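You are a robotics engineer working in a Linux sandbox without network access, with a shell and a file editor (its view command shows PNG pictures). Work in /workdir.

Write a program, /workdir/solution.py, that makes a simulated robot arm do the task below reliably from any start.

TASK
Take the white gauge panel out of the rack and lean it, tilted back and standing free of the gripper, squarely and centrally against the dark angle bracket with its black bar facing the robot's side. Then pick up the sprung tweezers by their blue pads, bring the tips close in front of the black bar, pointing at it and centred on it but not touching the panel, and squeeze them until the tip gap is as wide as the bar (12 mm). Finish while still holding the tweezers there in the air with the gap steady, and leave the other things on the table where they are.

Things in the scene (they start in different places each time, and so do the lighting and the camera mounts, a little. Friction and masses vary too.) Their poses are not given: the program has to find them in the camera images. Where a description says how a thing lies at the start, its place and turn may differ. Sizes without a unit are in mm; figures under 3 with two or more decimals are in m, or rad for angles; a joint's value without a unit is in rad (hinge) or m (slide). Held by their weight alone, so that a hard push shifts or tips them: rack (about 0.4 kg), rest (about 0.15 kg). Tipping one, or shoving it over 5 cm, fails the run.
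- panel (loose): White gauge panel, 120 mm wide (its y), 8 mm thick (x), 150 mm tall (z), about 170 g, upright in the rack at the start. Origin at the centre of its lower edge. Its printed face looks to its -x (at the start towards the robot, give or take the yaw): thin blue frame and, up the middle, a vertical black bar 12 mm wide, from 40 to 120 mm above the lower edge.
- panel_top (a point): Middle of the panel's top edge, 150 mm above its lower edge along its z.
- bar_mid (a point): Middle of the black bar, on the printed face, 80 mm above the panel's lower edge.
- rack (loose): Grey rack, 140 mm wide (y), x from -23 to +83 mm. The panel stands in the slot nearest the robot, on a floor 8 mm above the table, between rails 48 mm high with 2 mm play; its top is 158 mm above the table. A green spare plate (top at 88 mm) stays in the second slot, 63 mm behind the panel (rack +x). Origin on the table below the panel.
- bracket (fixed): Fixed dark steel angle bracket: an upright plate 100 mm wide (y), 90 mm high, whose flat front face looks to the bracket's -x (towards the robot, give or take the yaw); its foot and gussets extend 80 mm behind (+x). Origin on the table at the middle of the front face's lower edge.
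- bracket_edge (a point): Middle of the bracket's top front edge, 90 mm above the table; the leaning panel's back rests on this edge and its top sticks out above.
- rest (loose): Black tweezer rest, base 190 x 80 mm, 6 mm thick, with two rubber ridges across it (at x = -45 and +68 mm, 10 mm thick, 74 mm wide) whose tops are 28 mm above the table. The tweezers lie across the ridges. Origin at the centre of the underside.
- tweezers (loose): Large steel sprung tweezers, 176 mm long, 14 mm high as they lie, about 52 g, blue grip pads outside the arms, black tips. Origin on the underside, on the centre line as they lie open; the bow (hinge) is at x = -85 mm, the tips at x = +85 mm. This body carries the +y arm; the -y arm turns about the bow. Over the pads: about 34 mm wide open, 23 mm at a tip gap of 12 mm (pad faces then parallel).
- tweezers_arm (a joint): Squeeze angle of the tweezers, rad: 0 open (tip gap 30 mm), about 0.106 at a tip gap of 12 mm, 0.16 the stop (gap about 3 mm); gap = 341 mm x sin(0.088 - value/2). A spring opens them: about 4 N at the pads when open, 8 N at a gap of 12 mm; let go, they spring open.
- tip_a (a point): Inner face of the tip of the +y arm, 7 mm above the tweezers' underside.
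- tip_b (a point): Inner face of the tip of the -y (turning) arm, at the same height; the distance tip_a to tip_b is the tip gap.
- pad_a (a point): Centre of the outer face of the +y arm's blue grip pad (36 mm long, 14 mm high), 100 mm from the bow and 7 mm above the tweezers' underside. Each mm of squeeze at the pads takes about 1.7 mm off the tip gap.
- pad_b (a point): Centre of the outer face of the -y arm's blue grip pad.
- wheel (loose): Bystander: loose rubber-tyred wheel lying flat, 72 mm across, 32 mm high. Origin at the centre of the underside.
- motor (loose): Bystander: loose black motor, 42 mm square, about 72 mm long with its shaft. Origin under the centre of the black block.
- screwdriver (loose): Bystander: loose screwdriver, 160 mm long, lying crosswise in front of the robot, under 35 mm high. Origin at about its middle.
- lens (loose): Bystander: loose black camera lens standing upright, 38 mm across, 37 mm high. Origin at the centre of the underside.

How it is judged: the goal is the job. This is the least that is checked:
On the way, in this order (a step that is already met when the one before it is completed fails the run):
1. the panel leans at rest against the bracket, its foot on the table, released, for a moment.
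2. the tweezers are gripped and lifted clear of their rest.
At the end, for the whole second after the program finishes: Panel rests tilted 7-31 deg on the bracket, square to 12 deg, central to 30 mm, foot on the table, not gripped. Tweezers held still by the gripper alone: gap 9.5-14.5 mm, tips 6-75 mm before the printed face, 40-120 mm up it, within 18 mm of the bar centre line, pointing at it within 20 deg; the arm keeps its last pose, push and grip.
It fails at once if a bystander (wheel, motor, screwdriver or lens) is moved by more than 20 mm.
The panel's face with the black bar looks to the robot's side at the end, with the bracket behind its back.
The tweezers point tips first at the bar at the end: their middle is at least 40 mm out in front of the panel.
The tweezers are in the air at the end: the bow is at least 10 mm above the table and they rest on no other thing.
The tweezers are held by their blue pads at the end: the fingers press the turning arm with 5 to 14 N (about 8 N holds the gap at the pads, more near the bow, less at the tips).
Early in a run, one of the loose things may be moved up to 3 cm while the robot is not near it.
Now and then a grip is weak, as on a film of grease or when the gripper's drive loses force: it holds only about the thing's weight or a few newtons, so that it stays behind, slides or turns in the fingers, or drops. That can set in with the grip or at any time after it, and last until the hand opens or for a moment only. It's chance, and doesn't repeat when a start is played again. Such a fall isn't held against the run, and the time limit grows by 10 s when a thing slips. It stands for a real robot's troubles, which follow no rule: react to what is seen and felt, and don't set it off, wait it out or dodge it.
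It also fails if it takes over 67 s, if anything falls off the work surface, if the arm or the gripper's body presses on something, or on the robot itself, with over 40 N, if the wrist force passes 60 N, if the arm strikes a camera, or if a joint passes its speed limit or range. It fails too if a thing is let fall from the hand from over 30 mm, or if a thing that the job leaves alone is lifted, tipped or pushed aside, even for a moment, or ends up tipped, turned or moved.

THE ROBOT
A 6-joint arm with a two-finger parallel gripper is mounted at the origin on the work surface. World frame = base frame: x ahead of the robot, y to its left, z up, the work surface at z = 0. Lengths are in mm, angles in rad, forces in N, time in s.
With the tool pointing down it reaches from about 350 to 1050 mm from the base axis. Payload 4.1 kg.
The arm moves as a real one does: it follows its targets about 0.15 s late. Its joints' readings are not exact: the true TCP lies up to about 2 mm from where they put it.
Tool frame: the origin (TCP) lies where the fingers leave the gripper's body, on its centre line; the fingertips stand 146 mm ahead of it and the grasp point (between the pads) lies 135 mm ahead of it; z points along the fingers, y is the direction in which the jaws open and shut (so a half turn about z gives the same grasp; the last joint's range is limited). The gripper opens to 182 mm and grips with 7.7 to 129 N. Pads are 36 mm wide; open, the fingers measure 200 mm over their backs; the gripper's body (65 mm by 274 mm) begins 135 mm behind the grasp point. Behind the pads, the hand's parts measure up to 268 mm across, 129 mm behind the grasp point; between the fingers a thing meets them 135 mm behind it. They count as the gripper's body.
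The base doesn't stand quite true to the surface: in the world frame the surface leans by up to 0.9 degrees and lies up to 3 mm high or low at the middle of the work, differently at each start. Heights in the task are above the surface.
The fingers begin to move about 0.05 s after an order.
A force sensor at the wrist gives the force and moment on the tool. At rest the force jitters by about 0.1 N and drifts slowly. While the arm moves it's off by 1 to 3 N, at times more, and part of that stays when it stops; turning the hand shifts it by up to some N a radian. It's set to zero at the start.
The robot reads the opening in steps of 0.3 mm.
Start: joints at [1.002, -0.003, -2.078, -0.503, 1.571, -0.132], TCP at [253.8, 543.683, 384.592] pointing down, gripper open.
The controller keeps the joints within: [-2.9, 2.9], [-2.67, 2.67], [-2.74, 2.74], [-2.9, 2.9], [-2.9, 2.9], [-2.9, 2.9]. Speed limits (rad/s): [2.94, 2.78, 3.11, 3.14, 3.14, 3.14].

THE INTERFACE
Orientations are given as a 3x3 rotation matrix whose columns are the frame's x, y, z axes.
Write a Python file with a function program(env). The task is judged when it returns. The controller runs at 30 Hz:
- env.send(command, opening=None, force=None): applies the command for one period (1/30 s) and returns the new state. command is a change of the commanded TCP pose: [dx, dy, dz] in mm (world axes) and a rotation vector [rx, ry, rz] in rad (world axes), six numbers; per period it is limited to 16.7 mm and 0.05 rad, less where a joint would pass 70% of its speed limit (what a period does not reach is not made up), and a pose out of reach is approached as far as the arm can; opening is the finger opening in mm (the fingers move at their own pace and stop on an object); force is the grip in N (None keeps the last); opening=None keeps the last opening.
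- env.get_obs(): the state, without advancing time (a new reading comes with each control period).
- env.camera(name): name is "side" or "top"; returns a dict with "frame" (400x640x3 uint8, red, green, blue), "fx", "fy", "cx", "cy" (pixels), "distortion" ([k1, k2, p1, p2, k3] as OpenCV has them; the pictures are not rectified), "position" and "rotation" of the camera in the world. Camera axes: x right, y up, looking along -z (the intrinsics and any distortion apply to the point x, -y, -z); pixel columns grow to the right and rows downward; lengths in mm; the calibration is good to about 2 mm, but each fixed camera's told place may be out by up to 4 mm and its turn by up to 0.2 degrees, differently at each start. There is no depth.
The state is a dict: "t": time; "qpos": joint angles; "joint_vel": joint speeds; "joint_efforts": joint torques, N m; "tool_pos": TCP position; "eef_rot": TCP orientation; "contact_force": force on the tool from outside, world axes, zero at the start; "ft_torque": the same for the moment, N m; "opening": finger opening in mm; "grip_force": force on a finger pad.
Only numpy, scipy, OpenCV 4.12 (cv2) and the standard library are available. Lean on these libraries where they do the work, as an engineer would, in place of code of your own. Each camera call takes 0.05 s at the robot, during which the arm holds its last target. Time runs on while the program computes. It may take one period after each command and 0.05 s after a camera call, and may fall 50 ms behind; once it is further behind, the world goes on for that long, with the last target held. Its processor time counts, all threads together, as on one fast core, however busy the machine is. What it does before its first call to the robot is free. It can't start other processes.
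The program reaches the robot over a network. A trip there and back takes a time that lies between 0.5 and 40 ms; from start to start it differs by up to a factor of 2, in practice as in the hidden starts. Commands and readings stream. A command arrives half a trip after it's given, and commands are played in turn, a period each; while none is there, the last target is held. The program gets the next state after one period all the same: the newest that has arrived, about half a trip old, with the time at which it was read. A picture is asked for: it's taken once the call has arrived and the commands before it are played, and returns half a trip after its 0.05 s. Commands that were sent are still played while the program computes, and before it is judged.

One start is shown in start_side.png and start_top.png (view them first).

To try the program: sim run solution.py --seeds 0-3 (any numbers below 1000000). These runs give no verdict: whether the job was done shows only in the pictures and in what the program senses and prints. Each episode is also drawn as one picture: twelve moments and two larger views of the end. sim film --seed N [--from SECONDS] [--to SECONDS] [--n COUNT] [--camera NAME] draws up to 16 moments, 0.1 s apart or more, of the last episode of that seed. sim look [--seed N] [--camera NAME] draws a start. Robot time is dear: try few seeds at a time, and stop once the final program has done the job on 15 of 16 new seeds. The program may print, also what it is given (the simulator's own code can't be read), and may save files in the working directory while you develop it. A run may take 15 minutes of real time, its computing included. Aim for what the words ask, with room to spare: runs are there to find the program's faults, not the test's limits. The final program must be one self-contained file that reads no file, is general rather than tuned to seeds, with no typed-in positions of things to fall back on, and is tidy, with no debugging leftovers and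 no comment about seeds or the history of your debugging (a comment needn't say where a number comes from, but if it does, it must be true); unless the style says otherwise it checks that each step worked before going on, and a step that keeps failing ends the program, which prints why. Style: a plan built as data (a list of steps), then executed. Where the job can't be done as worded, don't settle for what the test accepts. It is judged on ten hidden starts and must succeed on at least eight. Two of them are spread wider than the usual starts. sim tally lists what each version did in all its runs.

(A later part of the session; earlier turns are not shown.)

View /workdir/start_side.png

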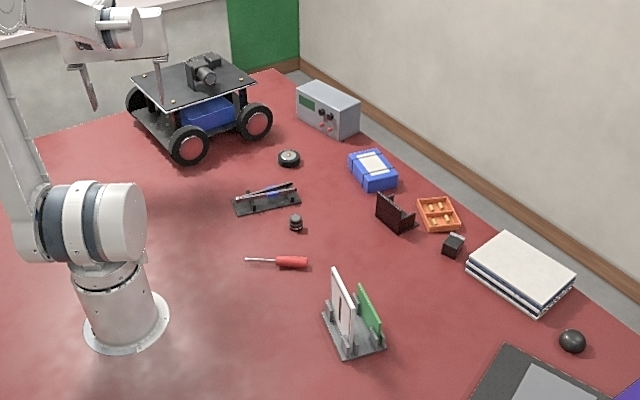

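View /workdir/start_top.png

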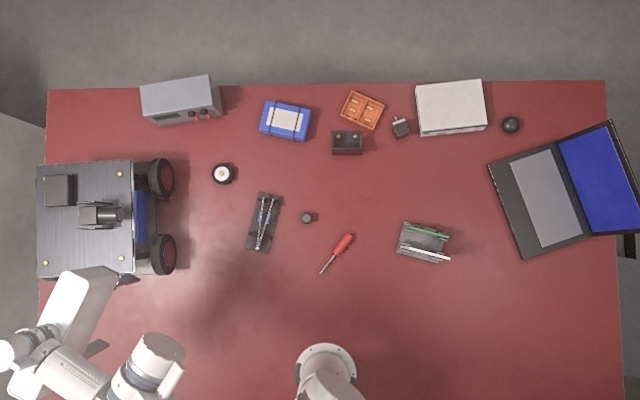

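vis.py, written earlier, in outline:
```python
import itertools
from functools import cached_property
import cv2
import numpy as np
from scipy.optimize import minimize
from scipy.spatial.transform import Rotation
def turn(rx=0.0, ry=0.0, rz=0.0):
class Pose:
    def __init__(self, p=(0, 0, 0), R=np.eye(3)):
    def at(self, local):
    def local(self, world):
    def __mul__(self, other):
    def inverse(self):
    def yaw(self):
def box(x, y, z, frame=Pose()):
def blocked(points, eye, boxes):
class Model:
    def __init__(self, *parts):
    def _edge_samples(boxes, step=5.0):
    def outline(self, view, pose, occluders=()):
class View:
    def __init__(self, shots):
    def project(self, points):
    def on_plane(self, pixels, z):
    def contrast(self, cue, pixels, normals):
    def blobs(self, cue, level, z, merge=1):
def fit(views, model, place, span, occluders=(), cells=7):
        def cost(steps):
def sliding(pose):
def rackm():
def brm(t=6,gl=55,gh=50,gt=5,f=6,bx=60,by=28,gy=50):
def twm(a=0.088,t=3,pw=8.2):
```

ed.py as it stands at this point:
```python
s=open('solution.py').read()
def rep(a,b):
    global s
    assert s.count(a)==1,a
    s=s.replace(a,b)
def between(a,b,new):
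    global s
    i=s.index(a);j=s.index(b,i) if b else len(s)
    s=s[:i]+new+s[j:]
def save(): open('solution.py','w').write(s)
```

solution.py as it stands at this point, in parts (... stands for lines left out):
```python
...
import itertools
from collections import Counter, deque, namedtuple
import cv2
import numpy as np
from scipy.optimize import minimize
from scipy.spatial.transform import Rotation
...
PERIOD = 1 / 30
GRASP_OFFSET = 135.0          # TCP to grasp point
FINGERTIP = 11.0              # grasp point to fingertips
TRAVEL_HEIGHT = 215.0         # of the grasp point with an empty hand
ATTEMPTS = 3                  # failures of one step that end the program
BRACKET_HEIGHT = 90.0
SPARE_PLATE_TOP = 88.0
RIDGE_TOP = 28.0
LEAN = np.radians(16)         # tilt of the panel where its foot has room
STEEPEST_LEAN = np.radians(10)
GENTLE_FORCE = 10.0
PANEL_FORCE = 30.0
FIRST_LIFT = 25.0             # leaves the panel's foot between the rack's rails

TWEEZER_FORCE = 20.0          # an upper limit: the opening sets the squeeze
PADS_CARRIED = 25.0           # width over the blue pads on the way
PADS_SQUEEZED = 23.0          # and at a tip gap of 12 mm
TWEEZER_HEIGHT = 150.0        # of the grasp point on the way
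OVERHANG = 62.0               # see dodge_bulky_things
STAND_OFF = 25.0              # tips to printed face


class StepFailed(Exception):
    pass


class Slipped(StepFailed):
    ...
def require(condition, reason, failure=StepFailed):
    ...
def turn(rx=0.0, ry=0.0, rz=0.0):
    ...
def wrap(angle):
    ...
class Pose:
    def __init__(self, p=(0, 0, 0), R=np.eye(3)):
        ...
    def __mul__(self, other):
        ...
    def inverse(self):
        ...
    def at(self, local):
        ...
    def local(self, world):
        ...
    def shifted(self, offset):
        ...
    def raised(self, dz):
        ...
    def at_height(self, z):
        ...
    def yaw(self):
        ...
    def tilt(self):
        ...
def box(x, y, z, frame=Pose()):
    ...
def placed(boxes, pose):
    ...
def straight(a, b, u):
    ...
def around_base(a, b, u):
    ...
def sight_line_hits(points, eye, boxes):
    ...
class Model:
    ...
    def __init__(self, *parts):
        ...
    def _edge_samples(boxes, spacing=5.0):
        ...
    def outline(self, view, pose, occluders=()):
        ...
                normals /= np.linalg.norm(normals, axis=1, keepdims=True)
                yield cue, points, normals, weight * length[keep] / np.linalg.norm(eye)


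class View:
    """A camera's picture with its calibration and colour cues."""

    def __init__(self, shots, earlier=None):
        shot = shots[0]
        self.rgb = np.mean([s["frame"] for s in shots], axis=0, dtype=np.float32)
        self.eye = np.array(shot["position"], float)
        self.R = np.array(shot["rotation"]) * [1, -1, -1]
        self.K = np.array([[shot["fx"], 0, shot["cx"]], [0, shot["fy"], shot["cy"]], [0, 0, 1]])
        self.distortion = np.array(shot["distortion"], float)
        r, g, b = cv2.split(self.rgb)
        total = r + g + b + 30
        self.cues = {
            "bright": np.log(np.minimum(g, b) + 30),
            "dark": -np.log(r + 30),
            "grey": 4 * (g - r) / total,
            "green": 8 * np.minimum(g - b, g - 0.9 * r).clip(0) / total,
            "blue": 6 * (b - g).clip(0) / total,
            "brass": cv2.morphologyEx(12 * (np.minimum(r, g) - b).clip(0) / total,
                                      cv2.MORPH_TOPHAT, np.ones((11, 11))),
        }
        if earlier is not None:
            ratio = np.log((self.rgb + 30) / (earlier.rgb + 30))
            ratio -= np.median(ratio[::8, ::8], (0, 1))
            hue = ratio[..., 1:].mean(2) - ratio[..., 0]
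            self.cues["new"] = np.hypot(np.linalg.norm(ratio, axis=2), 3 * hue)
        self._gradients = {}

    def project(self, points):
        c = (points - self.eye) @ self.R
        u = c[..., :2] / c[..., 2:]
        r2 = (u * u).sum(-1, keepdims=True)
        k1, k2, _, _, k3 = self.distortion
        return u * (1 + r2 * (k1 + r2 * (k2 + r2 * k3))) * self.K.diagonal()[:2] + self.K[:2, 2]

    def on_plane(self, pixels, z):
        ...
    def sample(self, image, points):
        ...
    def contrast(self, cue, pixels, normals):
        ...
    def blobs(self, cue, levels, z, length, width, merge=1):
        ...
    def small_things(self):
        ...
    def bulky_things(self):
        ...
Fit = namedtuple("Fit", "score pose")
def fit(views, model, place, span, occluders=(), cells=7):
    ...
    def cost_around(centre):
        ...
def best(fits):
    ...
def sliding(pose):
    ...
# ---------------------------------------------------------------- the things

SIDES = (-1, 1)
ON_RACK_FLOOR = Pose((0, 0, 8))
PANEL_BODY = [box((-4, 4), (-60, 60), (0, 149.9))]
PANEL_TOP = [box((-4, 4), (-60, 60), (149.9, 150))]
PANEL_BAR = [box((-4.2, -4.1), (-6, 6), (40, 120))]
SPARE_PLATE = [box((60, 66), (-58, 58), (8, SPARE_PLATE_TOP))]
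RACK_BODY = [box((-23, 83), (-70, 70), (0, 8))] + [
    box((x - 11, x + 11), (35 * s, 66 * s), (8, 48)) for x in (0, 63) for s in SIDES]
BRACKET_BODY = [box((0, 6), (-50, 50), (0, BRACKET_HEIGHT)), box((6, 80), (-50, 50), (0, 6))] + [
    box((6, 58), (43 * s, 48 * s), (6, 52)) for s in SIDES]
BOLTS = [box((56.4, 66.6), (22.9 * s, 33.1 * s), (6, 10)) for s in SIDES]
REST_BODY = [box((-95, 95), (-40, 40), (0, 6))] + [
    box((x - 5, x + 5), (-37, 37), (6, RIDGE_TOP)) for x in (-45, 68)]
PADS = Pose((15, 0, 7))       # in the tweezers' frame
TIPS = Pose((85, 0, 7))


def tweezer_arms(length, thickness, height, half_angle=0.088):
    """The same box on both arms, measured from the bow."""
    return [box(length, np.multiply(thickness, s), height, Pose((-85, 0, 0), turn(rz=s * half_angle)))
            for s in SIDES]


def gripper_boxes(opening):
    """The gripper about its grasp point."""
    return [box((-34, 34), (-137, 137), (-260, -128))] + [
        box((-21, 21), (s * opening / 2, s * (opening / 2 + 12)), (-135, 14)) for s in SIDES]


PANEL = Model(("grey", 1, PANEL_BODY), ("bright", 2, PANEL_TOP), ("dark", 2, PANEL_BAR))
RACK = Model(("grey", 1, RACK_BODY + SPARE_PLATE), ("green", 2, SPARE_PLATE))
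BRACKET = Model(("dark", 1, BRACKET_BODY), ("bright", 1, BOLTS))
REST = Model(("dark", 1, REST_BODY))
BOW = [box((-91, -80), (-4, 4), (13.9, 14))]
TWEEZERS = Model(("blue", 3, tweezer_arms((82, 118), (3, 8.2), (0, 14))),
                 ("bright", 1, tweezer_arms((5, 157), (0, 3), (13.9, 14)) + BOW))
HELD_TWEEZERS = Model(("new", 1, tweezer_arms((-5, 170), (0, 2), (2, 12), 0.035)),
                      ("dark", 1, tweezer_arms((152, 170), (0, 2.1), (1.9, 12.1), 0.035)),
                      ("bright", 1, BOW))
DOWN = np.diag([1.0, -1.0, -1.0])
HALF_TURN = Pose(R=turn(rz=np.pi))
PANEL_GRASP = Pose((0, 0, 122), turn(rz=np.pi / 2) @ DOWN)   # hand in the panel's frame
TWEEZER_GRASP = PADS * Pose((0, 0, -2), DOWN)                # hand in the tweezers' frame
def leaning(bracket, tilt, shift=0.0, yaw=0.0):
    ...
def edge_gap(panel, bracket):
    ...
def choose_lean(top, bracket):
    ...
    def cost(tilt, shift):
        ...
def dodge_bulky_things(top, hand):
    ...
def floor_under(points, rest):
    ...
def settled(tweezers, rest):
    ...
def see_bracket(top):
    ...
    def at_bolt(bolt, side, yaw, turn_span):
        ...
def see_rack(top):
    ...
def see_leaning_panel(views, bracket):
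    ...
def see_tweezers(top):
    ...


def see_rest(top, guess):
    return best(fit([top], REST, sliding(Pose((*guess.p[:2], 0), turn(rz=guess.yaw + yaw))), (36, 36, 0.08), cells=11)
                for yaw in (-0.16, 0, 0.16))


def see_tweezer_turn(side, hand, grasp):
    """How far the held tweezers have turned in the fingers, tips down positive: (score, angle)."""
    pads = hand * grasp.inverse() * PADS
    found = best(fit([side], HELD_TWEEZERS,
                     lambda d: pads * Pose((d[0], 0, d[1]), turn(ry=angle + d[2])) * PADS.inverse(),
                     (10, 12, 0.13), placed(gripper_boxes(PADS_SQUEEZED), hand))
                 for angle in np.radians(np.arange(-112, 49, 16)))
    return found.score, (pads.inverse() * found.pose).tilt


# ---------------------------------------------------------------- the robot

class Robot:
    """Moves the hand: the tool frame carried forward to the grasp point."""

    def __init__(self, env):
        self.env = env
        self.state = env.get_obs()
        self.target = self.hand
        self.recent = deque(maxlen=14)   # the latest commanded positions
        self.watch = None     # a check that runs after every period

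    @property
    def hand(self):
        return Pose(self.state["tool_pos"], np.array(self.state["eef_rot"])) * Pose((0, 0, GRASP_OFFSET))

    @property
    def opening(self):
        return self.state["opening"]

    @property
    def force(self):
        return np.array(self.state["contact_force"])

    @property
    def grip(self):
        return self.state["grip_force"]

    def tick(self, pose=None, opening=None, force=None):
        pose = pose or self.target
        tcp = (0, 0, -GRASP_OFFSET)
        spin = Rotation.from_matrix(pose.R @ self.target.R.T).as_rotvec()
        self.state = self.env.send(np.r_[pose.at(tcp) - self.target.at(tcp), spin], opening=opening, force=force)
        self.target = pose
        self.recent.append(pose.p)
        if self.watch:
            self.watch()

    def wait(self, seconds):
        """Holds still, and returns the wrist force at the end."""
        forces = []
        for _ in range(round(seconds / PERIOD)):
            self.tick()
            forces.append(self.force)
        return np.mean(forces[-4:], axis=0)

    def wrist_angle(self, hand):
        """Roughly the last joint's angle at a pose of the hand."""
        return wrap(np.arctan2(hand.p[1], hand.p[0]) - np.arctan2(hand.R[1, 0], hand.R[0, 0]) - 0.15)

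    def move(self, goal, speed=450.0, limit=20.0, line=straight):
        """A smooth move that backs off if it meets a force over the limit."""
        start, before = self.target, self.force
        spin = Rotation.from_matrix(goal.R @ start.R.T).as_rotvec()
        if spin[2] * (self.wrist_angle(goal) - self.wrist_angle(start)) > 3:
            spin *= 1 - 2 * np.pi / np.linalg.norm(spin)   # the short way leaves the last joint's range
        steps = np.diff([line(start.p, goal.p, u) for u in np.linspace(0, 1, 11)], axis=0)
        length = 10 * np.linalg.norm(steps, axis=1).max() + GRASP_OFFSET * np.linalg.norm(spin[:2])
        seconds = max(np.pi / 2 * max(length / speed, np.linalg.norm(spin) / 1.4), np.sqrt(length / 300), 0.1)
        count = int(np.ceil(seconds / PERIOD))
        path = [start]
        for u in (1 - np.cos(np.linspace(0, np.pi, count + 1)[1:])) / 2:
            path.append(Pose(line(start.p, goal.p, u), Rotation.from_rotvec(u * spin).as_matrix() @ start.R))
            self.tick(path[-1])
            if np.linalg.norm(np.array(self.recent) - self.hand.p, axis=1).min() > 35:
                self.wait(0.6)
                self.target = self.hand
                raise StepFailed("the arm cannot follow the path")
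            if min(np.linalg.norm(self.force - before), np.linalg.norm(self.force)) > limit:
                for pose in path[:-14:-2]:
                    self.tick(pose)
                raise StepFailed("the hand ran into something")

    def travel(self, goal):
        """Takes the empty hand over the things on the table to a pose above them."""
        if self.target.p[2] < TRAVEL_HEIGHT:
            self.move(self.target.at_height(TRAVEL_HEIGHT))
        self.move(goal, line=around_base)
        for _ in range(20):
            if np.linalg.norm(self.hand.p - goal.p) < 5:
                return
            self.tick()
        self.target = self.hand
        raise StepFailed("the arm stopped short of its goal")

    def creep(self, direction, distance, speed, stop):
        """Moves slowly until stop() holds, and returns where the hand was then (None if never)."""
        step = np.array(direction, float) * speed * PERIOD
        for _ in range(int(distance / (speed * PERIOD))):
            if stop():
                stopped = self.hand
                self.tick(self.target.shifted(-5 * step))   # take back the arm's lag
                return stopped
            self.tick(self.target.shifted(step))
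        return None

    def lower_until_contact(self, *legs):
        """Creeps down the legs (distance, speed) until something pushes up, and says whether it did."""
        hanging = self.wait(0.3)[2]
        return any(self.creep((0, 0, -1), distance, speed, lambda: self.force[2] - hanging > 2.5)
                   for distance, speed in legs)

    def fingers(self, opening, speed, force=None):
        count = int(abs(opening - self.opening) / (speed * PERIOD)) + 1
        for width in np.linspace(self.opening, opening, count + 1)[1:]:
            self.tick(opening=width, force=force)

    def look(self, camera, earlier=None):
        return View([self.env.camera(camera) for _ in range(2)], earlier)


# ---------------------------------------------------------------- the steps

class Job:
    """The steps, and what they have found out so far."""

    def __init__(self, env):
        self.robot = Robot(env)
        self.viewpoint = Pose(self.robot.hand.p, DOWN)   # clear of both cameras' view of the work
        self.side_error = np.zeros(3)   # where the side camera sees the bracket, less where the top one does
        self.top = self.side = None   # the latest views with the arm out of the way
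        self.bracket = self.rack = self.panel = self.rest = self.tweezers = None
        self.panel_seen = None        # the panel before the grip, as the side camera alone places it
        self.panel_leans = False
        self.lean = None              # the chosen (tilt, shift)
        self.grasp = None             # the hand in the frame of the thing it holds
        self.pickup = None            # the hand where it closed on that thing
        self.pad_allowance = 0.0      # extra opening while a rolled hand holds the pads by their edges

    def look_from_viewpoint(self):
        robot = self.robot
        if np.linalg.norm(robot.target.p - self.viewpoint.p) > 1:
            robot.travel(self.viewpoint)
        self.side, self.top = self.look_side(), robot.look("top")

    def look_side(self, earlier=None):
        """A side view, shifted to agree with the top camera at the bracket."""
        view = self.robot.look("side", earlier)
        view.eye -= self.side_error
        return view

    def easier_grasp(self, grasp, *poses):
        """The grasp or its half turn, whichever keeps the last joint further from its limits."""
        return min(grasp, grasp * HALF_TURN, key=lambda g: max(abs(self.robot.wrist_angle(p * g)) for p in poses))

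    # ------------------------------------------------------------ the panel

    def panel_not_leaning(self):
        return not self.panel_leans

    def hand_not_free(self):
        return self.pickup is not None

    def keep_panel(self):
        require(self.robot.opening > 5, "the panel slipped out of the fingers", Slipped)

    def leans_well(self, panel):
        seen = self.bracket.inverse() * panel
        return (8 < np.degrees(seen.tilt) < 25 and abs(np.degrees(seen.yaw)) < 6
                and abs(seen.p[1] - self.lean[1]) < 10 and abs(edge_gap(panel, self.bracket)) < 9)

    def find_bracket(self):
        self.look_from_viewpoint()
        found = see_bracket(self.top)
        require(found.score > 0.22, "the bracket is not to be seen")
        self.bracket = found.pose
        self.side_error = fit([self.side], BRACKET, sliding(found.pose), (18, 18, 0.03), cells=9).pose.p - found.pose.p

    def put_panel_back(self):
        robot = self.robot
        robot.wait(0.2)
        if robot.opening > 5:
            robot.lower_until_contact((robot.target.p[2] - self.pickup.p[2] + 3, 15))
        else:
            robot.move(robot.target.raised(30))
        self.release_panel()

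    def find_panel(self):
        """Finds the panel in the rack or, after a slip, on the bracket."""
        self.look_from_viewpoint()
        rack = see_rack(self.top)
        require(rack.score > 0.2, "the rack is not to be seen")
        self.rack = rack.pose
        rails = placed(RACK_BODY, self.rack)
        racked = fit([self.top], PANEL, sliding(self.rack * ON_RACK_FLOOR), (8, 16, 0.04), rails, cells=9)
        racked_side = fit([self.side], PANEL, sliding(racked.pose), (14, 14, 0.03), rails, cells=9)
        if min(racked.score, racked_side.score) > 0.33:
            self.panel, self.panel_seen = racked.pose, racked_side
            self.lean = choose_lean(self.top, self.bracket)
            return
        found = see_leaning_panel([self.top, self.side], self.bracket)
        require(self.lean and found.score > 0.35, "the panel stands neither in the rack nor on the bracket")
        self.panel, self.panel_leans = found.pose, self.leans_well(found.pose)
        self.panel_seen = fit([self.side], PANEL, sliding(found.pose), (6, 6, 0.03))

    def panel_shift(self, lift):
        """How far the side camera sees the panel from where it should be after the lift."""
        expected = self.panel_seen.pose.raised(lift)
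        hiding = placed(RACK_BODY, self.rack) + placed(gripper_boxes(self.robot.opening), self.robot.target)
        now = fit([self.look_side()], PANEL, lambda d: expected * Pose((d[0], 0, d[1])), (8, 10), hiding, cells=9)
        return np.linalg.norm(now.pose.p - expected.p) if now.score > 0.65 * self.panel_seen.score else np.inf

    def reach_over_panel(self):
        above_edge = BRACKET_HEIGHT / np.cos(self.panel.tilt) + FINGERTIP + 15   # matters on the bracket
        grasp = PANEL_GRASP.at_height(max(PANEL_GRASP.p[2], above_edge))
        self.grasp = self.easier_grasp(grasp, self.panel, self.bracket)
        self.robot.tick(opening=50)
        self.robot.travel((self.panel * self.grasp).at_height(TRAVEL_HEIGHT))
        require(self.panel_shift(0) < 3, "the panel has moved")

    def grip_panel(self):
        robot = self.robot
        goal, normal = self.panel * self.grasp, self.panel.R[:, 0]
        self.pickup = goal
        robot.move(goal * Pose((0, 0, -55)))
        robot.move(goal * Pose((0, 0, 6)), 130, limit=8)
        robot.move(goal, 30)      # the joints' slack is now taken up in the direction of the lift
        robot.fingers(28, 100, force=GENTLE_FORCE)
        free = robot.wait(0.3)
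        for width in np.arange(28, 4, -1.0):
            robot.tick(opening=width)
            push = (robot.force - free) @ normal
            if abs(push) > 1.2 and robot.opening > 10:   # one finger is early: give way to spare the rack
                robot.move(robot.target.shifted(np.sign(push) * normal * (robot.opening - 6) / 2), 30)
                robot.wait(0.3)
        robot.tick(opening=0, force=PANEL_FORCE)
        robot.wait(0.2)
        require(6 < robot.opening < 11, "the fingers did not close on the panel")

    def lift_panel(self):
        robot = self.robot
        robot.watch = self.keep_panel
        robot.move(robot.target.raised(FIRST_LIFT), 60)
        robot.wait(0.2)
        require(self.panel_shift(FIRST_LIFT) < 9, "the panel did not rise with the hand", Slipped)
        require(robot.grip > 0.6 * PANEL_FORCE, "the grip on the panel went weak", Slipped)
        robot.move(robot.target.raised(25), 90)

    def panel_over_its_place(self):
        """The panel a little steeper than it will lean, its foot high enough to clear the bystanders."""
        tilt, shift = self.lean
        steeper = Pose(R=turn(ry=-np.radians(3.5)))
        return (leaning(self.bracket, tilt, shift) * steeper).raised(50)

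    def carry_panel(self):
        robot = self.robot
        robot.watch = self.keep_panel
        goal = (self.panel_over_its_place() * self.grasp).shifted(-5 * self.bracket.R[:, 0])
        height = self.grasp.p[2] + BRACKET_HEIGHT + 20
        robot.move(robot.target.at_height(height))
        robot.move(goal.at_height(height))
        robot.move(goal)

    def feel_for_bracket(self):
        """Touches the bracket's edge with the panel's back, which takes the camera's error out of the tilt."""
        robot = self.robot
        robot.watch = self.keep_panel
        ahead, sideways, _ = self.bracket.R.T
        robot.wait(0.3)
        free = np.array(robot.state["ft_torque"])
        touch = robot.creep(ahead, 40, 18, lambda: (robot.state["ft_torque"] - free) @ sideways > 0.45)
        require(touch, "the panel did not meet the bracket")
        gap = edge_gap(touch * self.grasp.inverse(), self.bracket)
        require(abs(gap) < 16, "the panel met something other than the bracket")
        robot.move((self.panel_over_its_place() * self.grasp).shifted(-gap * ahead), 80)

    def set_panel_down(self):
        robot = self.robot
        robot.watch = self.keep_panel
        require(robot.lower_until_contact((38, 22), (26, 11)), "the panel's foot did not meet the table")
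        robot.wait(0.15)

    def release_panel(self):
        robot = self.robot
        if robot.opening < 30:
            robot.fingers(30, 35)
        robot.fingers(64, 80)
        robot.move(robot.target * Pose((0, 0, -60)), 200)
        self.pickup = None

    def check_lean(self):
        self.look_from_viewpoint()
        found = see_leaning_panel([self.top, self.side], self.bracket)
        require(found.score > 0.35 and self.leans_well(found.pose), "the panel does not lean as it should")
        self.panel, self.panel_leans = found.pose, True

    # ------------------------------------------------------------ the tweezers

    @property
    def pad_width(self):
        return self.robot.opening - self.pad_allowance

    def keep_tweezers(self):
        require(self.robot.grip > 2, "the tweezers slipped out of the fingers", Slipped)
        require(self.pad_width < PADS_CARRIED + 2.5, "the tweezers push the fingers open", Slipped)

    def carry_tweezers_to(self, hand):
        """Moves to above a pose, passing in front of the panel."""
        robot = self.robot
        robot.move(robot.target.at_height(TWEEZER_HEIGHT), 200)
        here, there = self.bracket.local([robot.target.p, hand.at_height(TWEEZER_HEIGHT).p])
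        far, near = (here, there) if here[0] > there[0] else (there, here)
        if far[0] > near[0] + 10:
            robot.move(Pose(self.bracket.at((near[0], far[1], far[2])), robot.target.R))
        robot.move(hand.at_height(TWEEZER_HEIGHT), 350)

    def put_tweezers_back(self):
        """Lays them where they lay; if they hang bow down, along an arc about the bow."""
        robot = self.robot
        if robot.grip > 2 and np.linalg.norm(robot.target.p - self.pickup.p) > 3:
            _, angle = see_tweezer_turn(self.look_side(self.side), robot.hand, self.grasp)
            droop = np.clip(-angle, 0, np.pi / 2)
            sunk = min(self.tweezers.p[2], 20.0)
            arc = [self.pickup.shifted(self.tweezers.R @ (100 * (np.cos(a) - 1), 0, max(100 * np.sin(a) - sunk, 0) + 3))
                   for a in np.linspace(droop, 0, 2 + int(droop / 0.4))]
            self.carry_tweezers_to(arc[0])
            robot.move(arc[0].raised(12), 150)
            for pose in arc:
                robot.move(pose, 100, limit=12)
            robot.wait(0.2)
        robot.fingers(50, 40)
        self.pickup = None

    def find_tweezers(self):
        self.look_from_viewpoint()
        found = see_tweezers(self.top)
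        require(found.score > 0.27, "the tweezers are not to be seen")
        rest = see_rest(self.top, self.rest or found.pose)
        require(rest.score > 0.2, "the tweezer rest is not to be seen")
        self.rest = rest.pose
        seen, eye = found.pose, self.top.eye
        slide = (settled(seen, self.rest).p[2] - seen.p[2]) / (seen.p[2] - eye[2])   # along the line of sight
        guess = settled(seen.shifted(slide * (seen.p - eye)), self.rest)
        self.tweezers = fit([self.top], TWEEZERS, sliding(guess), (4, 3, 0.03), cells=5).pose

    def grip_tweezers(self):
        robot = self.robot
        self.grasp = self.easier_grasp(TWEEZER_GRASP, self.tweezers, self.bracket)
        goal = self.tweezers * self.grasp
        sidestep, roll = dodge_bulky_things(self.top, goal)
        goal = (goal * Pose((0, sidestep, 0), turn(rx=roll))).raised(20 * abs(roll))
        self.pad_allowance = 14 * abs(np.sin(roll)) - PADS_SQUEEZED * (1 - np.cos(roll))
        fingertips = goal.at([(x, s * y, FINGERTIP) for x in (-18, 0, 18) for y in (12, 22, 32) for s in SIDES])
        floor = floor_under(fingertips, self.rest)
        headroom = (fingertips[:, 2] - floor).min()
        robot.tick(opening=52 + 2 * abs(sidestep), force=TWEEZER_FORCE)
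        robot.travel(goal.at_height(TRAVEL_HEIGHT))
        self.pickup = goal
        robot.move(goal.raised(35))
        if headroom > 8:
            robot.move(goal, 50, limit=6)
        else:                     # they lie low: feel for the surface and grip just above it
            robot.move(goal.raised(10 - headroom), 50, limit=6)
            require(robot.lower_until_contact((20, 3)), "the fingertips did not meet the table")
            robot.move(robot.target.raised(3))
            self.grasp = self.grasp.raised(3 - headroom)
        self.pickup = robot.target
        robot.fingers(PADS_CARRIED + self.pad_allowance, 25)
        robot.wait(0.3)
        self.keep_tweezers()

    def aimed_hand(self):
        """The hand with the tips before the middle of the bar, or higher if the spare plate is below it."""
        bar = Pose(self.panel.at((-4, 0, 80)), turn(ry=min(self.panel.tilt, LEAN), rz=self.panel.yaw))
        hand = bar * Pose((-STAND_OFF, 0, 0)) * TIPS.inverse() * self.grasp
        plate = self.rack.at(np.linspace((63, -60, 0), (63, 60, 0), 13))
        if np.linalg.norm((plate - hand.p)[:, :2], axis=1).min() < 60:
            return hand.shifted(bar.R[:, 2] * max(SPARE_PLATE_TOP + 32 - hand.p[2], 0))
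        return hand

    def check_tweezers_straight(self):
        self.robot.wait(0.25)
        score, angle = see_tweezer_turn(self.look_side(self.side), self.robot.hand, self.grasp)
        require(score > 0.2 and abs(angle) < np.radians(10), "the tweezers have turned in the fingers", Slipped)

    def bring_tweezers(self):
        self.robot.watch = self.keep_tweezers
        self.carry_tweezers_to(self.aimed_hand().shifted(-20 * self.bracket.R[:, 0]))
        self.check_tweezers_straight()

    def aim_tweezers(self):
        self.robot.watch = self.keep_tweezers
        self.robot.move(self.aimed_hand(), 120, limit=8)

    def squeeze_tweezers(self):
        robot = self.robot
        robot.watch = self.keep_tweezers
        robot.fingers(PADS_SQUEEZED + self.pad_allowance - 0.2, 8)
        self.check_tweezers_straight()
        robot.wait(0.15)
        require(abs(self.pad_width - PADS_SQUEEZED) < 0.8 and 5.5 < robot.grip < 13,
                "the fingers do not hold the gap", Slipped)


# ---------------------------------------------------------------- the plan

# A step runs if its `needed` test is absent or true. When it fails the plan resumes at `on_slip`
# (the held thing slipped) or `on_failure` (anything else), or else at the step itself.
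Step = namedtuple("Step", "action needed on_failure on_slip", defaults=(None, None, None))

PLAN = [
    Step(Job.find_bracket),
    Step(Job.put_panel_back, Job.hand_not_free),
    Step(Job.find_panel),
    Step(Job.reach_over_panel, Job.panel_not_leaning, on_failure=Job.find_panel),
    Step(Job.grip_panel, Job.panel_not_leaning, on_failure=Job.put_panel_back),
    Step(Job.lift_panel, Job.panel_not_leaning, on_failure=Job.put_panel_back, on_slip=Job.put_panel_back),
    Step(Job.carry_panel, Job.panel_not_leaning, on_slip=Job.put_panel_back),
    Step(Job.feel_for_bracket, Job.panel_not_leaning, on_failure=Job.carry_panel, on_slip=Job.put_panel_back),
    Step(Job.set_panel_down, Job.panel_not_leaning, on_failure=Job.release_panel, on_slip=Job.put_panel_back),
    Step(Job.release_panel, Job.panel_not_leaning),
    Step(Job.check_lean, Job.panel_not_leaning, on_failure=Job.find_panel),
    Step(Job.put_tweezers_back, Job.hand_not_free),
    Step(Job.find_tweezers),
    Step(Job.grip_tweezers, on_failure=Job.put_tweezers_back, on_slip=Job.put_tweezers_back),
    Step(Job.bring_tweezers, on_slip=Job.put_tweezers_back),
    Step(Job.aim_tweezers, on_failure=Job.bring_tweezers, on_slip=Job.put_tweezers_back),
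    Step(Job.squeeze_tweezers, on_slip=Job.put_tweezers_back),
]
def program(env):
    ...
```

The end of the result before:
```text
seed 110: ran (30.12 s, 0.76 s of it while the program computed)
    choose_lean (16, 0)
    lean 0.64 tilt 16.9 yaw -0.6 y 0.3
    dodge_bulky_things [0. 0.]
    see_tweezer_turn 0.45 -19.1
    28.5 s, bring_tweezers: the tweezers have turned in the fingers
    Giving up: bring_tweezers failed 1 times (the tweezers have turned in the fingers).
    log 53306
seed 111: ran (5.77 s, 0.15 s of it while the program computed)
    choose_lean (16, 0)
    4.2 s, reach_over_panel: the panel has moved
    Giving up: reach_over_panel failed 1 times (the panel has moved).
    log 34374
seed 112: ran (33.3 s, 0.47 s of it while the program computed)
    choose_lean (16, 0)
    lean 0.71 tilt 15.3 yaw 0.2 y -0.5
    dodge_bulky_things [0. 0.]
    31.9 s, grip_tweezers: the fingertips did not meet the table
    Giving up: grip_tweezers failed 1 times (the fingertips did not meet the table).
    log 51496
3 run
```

```bash
cd /workdir; cat > an3.py <<'E'
from solution import *
from vis import draw
import pickle
np.set_printoptions(precision=1,suppress=True,linewidth=200)
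def load(key):
    L,S=pickle.load(open('data/run_%s.pkl'%key,'rb'))
    V=[[S[i][0],S[i][1],[S[i][2],S[i+1][2]]] for i in range(0,len(S)-2,2)]
    b=see_bracket(View(V[1][2])).pose
    err=fit([View(V[0][2])], BRACKET, sliding(b), (18, 18, 0.03), cells=9).pose.p-b.p
    def v(i,e=None):
        w=View(V[i][2],e)
        if V[i][0]=='side': w.eye-=err
        return w
    hand=lambda i:Pose(V[i][1]['tool_pos'],V[i][1]['eef_rot'])*Pose((0,0,135))
    print(key,[(x[0],round(x[1]['t'],1)) for x in V],err)
    return v,hand
if __name__=='__main__':
  ims=[]
  v,hand=load('34374');t,s,s2=v(3),v(2),v(4);r=see_rack(t).pose;rails=placed(RACK_BODY,r)
  p=fit([t],PANEL,sliding(r*ON_RACK_FLOOR),(8,16,.04),rails,cells=9);ps=fit([s],PANEL,sliding(p.pose),(14,14,.03),rails,cells=9)
  print(p.score,ps.score,ps.pose.p-p.pose.p)
  for w in(s,s2):
    n=fit([w],PANEL,lambda d:ps.pose*Pose((d[0],0,d[1])),(8,10),rails+placed(gripper_boxes(50),hand(4)),cells=9);print(n.score,ps.pose.local(n.pose.p))
  ims+=[draw(s,[(PANEL,ps.pose)],p.pose.at((0,0,80)),5,48),draw(s2,[(PANEL,n.pose)],p.pose.at((0,0,80)),5,48)]
  v,hand=load('51496');t=v(-1);w=see_tweezers(t);r=see_rest(t,w.pose);st=settled(w.pose,r.pose);print(w.score,r.score,r.pose.local(w.pose.p),st.p,st.tilt)
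  ims.append(draw(t,[(TWEEZERS,w.pose),(REST,r.pose)],w.pose.p,6,40))
  v,hand=load('53306');s=v(-1,v(-3));h=hand(-1);print(see_tweezer_turn(s,h,TWEEZER_GRASP))
  ims.append(draw(s,[],h.p,5,48));s.rgb=np.dstack([s.cues['new']*60+30]*3);ims.append(draw(s,[],h.p,5,48)//4)
  cv2.imwrite('pics/z1.png',np.hstack(ims[:4]))
E
python3 an3.py
```

View /workdir/pics/z1.png

```text
34374 [('side', 0.1), ('top', 0.2), ('side', 0.4), ('top', 0.5), ('side', 4.3)] [ 8.9 11.8  0. ]
0.609489717822596 0.5419962441318851 [1.4 0.3 0. ]
0.5089522018704848 [-0.3  0.   0.1]
0.48280672391507634 [-0.3 -0.  -3.8]
51496 [('side', 0.1), ('top', 0.2), ('side', 0.4), ('top', 0.5), ('side', 4.2), ('side', 8.2), ('side', 21.0), ('top', 21.1), ('side', 21.4), ('top', 21.5)] [-1.1 -9.8  0. ]
0.3935240909753668 0.41411697974055944 [-30.3   4.5  28. ] [558.  244.8  25.7] 0.22689280275926288
53306 [('side', 0.1), ('top', 0.2), ('side', 0.4), ('top', 0.5), ('side', 3.9), ('side', 7.9), ('side', 20.4), ('top', 20.5), ('side', 20.7), ('top', 20.9), ('side', 28.6)] [15.2 -2.7  0. ]
(np.float64(0.45480741327278473), np.float64(-0.331762083546763))
```

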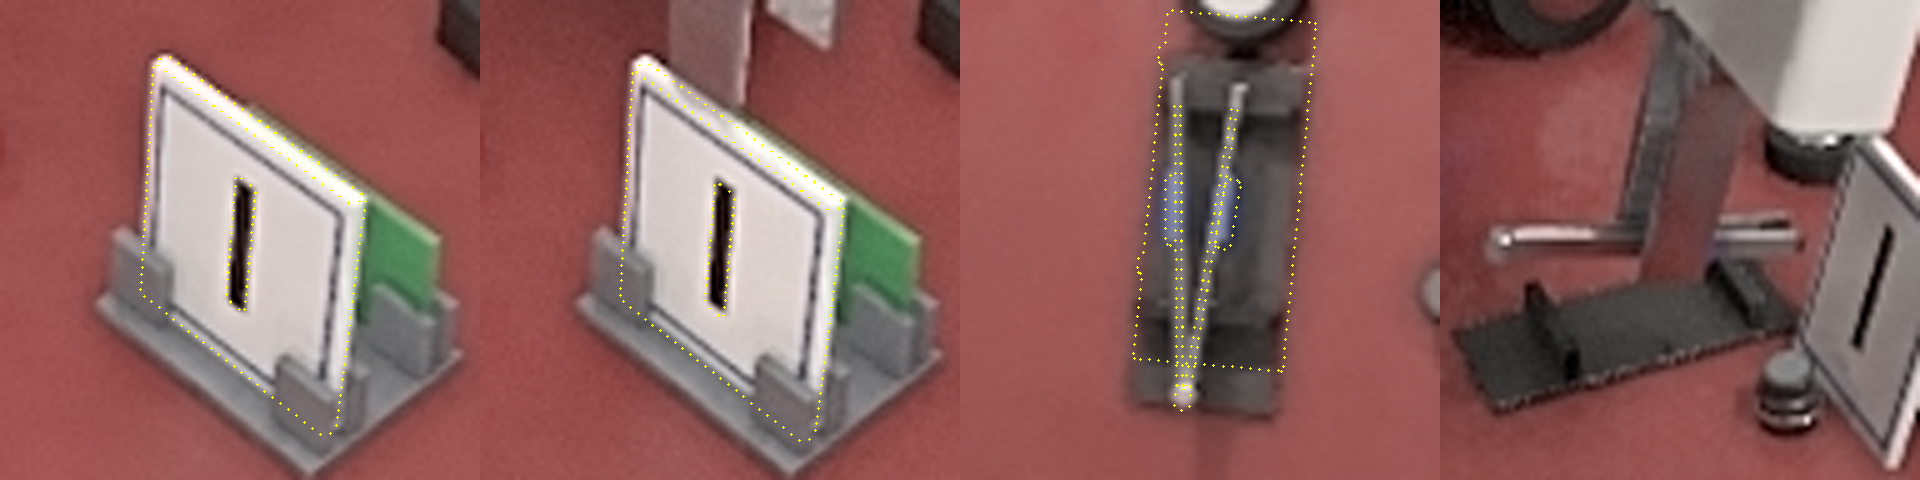

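```bash
cd /workdir; cat > tune2.py <<'E'
from solution import *
from an3 import load
import pickle,glob
np.set_printoptions(precision=1,suppress=True,linewidth=220)
C=[];R=[]
for f in sorted(glob.glob('data/run_*')):
    L,S=pickle.load(open(f,'rb'))
    if S[2][0]!='top' or S[4][0]!='side' or len(S)<12 or S[6][0]!='top': continue
    v,hand=load(f[9:-4]);t,s=v(3),v(2);r=see_rack(t).pose
    C.append((t,s,v(4),hand(4),r))
def frame(y,z0,z1,w):
    return [box((-4.2,-4.1),(s*(y-w/2),s*(y+w/2)),(z0,z1)) for s in SIDES]+[box((-4.2,-4.1),(-y,y),(z-w/2,z+w/2)) for z in(z0,z1)]
def ev(name,M):
    o=[]
    for t,s,s2,h,r in C:
        rails=placed(RACK_BODY,r)
        p=fit([t],M,sliding(r*ON_RACK_FLOOR),(8,16,.04),rails,cells=9);ps=fit([s],M,sliding(p.pose),(14,14,.03),rails,cells=9)
        n=fit([s2],M,lambda d:ps.pose*Pose((d[0],0,d[1])),(8,10),rails+placed(gripper_boxes(50),h),cells=9)
        o.append((p.score*100,ps.score*100,n.score/ps.score*100,np.linalg.norm(n.pose.p-ps.pose.p)))
    o=np.array(o);print(name,'mean',o.mean(0),'min',o.min(0),o[:,3])
ev('base',PANEL)
for y,z in((51,9),(53,7),(55,5)):
    ev((y,z),Model(("grey",1,PANEL_BODY),("bright",2,PANEL_TOP),("dark",2,PANEL_BAR),("dark",.7,frame(y,z,150-z,3))))
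P=[(t,s) for t,s,*_ in C]
for f in sorted(glob.glob('data/start_*')):
    d=pickle.load(open(f,'rb'));t,s=View(d['top']),View(d['side']);b=see_bracket(t).pose
    s.eye-=fit([s], BRACKET, sliding(b), (18, 18, 0.03), cells=9).pose.p-b.p;P.append((t,s))
W=[see_tweezers(t).pose for t,s in P]
import solution
RIDGES=[box((x-5,x+5),(-37,37),(27.9,28)) for x in(-45,68)]
for name,M,both in(('dark',REST,0),('dark+side',REST,1),('grey',Model(('dark',1,REST_BODY),('grey',1,REST_BODY)),0),('grey+side',Model(('dark',1,REST_BODY),('grey',1,REST_BODY)),1)):
    o=[]
    for (t,s),g in zip(P,W):
        f=best(fit([t,s][:1+both],M,sliding(Pose((*g.p[:2],0),turn(rz=g.yaw+y))),(36,36,.08),cells=11) for y in(-.16,0,.16))
        o.append((f.score*100,*f.pose.local(g.p)[:2]))
    o=np.array(o);print(name,o[:,0].min(),o[:,1].round(),abs(o[:,2]).max())
E
python3 tune2.py | grep -v "^[0-9]* \[('side"
```

```text
base mean [53.7 58.2 97.4  0.6] min [47.5 51.9 89.1  0. ] [0.4 0.2 0.1 1.  1.  0.9 0.6 3.8 0.7 0.1 0.6 0.8 0.1 0.2 0.7 0.6 0.  0.2 0.1 0.7]
(51, 9) mean [43.1 46.5 97.9  0.3] min [33.9 39.1 89.3  0. ] [0.  0.3 0.3 0.3 0.4 0.5 0.1 0.2 0.1 0.5 0.5 0.7 0.2 0.1 0.3 0.1 0.6 0.  0.  0.1]
(53, 7) mean [42.4 45.7 98.8  0.6] min [33.7 38.5 87.8  0. ] [0.1 0.4 0.2 0.4 0.5 0.9 0.7 3.8 0.2 0.  0.7 0.3 0.8 0.  0.5 0.2 0.5 0.1 1.6 0.4]
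(55, 5) mean [42.2 43.1 99.8  1.4] min [33.4 36.6 90.4  0.1] [0.9 0.3 0.1 0.9 0.1 2.2 1.  6.9 1.8 0.7 0.5 0.5 4.1 0.1 1.2 2.2 1.5 1.  0.1 1.7]
dark 28.26873743876055 [ -2.  -1.   3.   1. -11.   4.  -9.  -5.  -2.  -6.  -2.  -7. -30.  -5.  -3.  -4.   6.   3.  -7.  -0.  -8.   4.   4.  -4.  -4.   1. -11.   3. -10.  -1.  -7.  -0.  -2.   3.  -6.  -2.] 6.156684703890125
dark+side 29.72940697096008 [ -2.   1.  -3.   1. -10.   6.  -7.  -3.  -2.  -5.  -2.  -7.  -2.  -3.  -3.  -1.  -4.   2.  -7.   1.  -8.   0.   6.  -3.  -2.   2. -11.   2.  -7.  -2.  -7.   1.  -2.  -4.  -5.  -3.] 11.459492147548847
grey 27.61051964636304 [-2. -0. -2.  2. -7.  5. -6. -5. -2. -6. -2. -6. -3. -4. -4. -5. -3.  3. -6.  0. -7.  2.  5. -4. -5.  2. -9.  3. -6. -1. -6.  0. -2. -2. -6. -1.] 5.923578547072771
grey+side 20.44842520712687 [ -4.  -1.  -5.   2. -14.   5.  -6.  -4.  -2.  -7.  -1.  -6.  -4.  -4.  -3.  -5.  -2.   2.  -6.  -0. -10.   2.   4.  -4.  -5.   2. -14.   2.  -6.  -1.  -6.  -0.  -4.  -4.  -7.  -1.] 12.587914037499097
```

```bash
cd /workdir; python3 - <<'E'
from ed import rep,between,save
rep('''SPARE_PLATE = [''','''PANEL_FRAME = [box((-4.2, -4.1), (49.5 * s, 52.5 * s), (9, 141)) for s in SIDES] + [
    box((-4.2, -4.1), (-51, 51), (z - 1.5, z + 1.5)) for z in (9, 141)]
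SPARE_PLATE = [''')
rep('("dark", 2, PANEL_BAR))','("dark", 2, PANEL_BAR), ("dark", 0.6, PANEL_FRAME))')
rep('REST = Model(("dark", 1, REST_BODY))','REST = Model(("dark", 1, REST_BODY), ("grey", 1, REST_BODY))')
rep("racked_side.score) > 0.33","racked_side.score) > 0.26")
rep("self.lean and found.score > 0.35","self.lean and found.score > 0.28")
rep("require(found.score > 0.35 and","require(found.score > 0.28 and")
rep("self.panel_shift(0) < 3","self.panel_shift(0) < 5")
rep("rest.score > 0.2","rest.score > 0.17")
rep("found.score > 0.27, \"the tweezers","found.score > 0.24, \"the tweezers")
rep("def __init__(self, shots, earlier=None):","def __init__(self, shots, backgrounds=()):")
between("        if earlier is not None:","    def project",'''        if backgrounds:
            self.cues["new"] = np.min([self._change_from(view) for view in backgrounds], axis=0)
        self._gradients = {}

    def _change_from(self, view):
        ratio = np.log((self.rgb + 30) / (view.rgb + 30))
        ratio -= np.median(ratio[::8, ::8], (0, 1))
        hue = ratio[..., 1:].mean(2) - ratio[..., 0]
        return np.hypot(np.linalg.norm(ratio, axis=2), 3 * hue)

''')
rep('''camera, earlier=None):
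        return View([self.env.camera(camera) for _ in range(2)], earlier)''','''camera, backgrounds=()):
        return View([self.env.camera(camera) for _ in range(2)], backgrounds)''')
rep("def look_side(self, earlier=None)","def look_side(self, backgrounds=())")
rep('look("side", earlier)','look("side", backgrounds)')
between("def see_tweezer_turn","# ---------------------------------------------------------------- the robot",'''def see_tweezer_turn(side, hand, grasp):
    """How far the held tweezers have turned in the fingers, tips down positive: (score, angle).

    Bare steel shows poorly, so a turned pose has to match clearly better than a straight one.
    """
    pads = hand * grasp.inverse() * PADS
    fits = [fit([side], HELD_TWEEZERS,
                lambda d: pads * Pose((d[0], 0, d[1]), turn(ry=angle + d[2])) * PADS.inverse(),
                (10, 12, 0.13), placed(gripper_boxes(PADS_SQUEEZED), hand))
            for angle in np.radians(np.arange(-112, 49, 16))]
    turns = [(found.score, (pads.inverse() * found.pose).tilt) for found in fits]
    return max(turns, key=lambda t: t[0] * (1.25 if abs(t[1]) < MAX_TURN else 1))


''')
rep("abs(angle) < np.radians(10)","abs(angle) < MAX_TURN")
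rep("STAND_OFF = 25.0 ","MAX_TURN = np.radians(10)     # of the tweezers in the fingers\nSTAND_OFF = 25.0 ")
rep("see_tweezer_turn(self.look_side(self.side), robot.hand","see_tweezer_turn(self.look_side(self.backgrounds), robot.hand")
rep("see_tweezer_turn(self.look_side(self.side), self.robot.hand","see_tweezer_turn(self.look_side(self.backgrounds), self.robot.hand")
rep('''        self.pad_allowance = 0.0 ''','''        self.backgrounds = []         # side views with the tweezers elsewhere, to show them up in the hand
        self.pad_allowance = 0.0 ''')
rep('''        found = see_tweezers(self.top)
''','''        self.backgrounds = [self.side]
        found = see_tweezers(self.top)
''')
rep('''    def aimed_hand(self):''','''    def lift_tweezers(self):
        self.robot.watch = self.keep_tweezers
        self.robot.move(self.robot.target.at_height(TWEEZER_HEIGHT), 200)
        self.backgrounds.append(self.look_side())

    def aimed_hand(self):''')
rep('''    Step(Job.bring_tweezers,''','''    Step(Job.lift_tweezers, on_slip=Job.put_tweezers_back),
    Step(Job.bring_tweezers,''')
rep('''        robot.move(robot.target.at_height(TWEEZER_HEIGHT), 200)
        here''','''        if robot.target.p[2] < TWEEZER_HEIGHT - 1:
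            robot.move(robot.target.at_height(TWEEZER_HEIGHT), 200)
        here''')
rep('''            _, angle = see_tweezer_turn(self.look_side(self.backgrounds), robot.hand, self.grasp)
            droop = np.clip(-angle, 0, np.pi / 2)
            sunk = min(self.tweezers.p[2], 20.0)
            arc = [self.pickup.shifted(self.tweezers.R @ (100 * (np.cos(a) - 1), 0, max(100 * np.sin(a) - sunk, 0) + 3))
                   for a in np.linspace(droop, 0, 2 + int(droop / 0.4))]
''','''            robot.wait(0.25)
            _, angle = see_tweezer_turn(self.look_side(self.backgrounds), robot.hand, self.grasp)
            droop = np.clip(-angle, 0, np.pi / 2)
            below_bow = min(self.tweezers.p[2], 20.0)
            arc = [self.pickup.shifted(self.tweezers.R @ (BOW_TO_PADS * (np.cos(a) - 1), 0,
                                                          max(BOW_TO_PADS * np.sin(a) - below_bow, 0) + 3))
                   for a in np.linspace(droop, 0, 2 + int(droop / 0.4))]
''')
rep("TIPS = Pose((85, 0, 7))\n","TIPS = Pose((85, 0, 7))\nBOW_TO_PADS = 100.0\n")
save()
E
sed -i 's/View(V\[i\]\[2\],e)/View(V[i][2],[e] if e else ())/' an3.py
cat > neg.py <<'E'
from solution import *
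from an3 import load
import pickle,glob
o=[]
for f in sorted(glob.glob('data/run_*')):
    L,S=pickle.load(open(f,'rb'))
    if S[2][0]!='top' or len(S)<12 or S[6][0]!='top': continue
    v,hand=load(f[9:-4]);b=see_bracket(v(1)).pose
    I=[i//2 for i in range(0,len(S)-2,2) if S[i][0]=='top'];row=[]
    for i in (I[1],I[-1]):
        t,s=v(i),v(i-1);R=see_rack(t);r=R.pose;rails=placed(RACK_BODY,r)
        p=fit([t],PANEL,sliding(r*ON_RACK_FLOOR),(8,16,.04),rails,cells=9);ps=fit([s],PANEL,sliding(p.pose),(14,14,.03),rails,cells=9)
        row+=[R.score,min(p.score,ps.score),see_leaning_panel([t,s],b).score]
    print('R',f,np.round(np.array(row)*100))
E
python3 neg.py | grep ^R
```

```text
R data/run_10069.pkl [45. 46.  8. 46.  9. 52.]
R data/run_11511.pkl [43. 39. 11. 43.  8. 51.]
R data/run_12669.pkl [49. 39. 13. 50.  9. 49.]
R data/run_13336.pkl [51. 40.  7. 52.  5.  8.]
R data/run_14964.pkl [44. 35. 11. 46. 15. 48.]
R data/run_17470.pkl [55. 40. 11. 56. 12. 50.]
R data/run_24798.pkl [42. 46. 12. 39.  8. 45.]
R data/run_34374.pkl [35. 47. 10. 35. 47. 10.]
R data/run_34442.pkl [41. 39. 10. 41. 39. 10.]
R data/run_35521.pkl [40. 53. 15. 41. 24. 53.]
R data/run_37348.pkl [41. 48. 10. 43. 13. 47.]
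R data/run_38253.pkl [36. 45. 11. 36. 45. 11.]
R data/run_51496.pkl [50. 39. 12. 54.  9. 55.]
R data/run_52043.pkl [42. 41.  5. 43. 11. 17.]
R data/run_53306.pkl [48. 37. 12. 48. 12. 50.]
R data/run_73964.pkl [52. 37.  8. 53. 18.  7.]
R data/run_77458.pkl [48. 43.  8. 49. 16. 45.]
R data/run_78174.pkl [49. 39.  7. 52.  7. 48.]
R data/run_8699.pkl [39. 51. 16. 40. 21. 43.]
R data/run_882.pkl [42. 43. 11. 46.  4. 44.]
```

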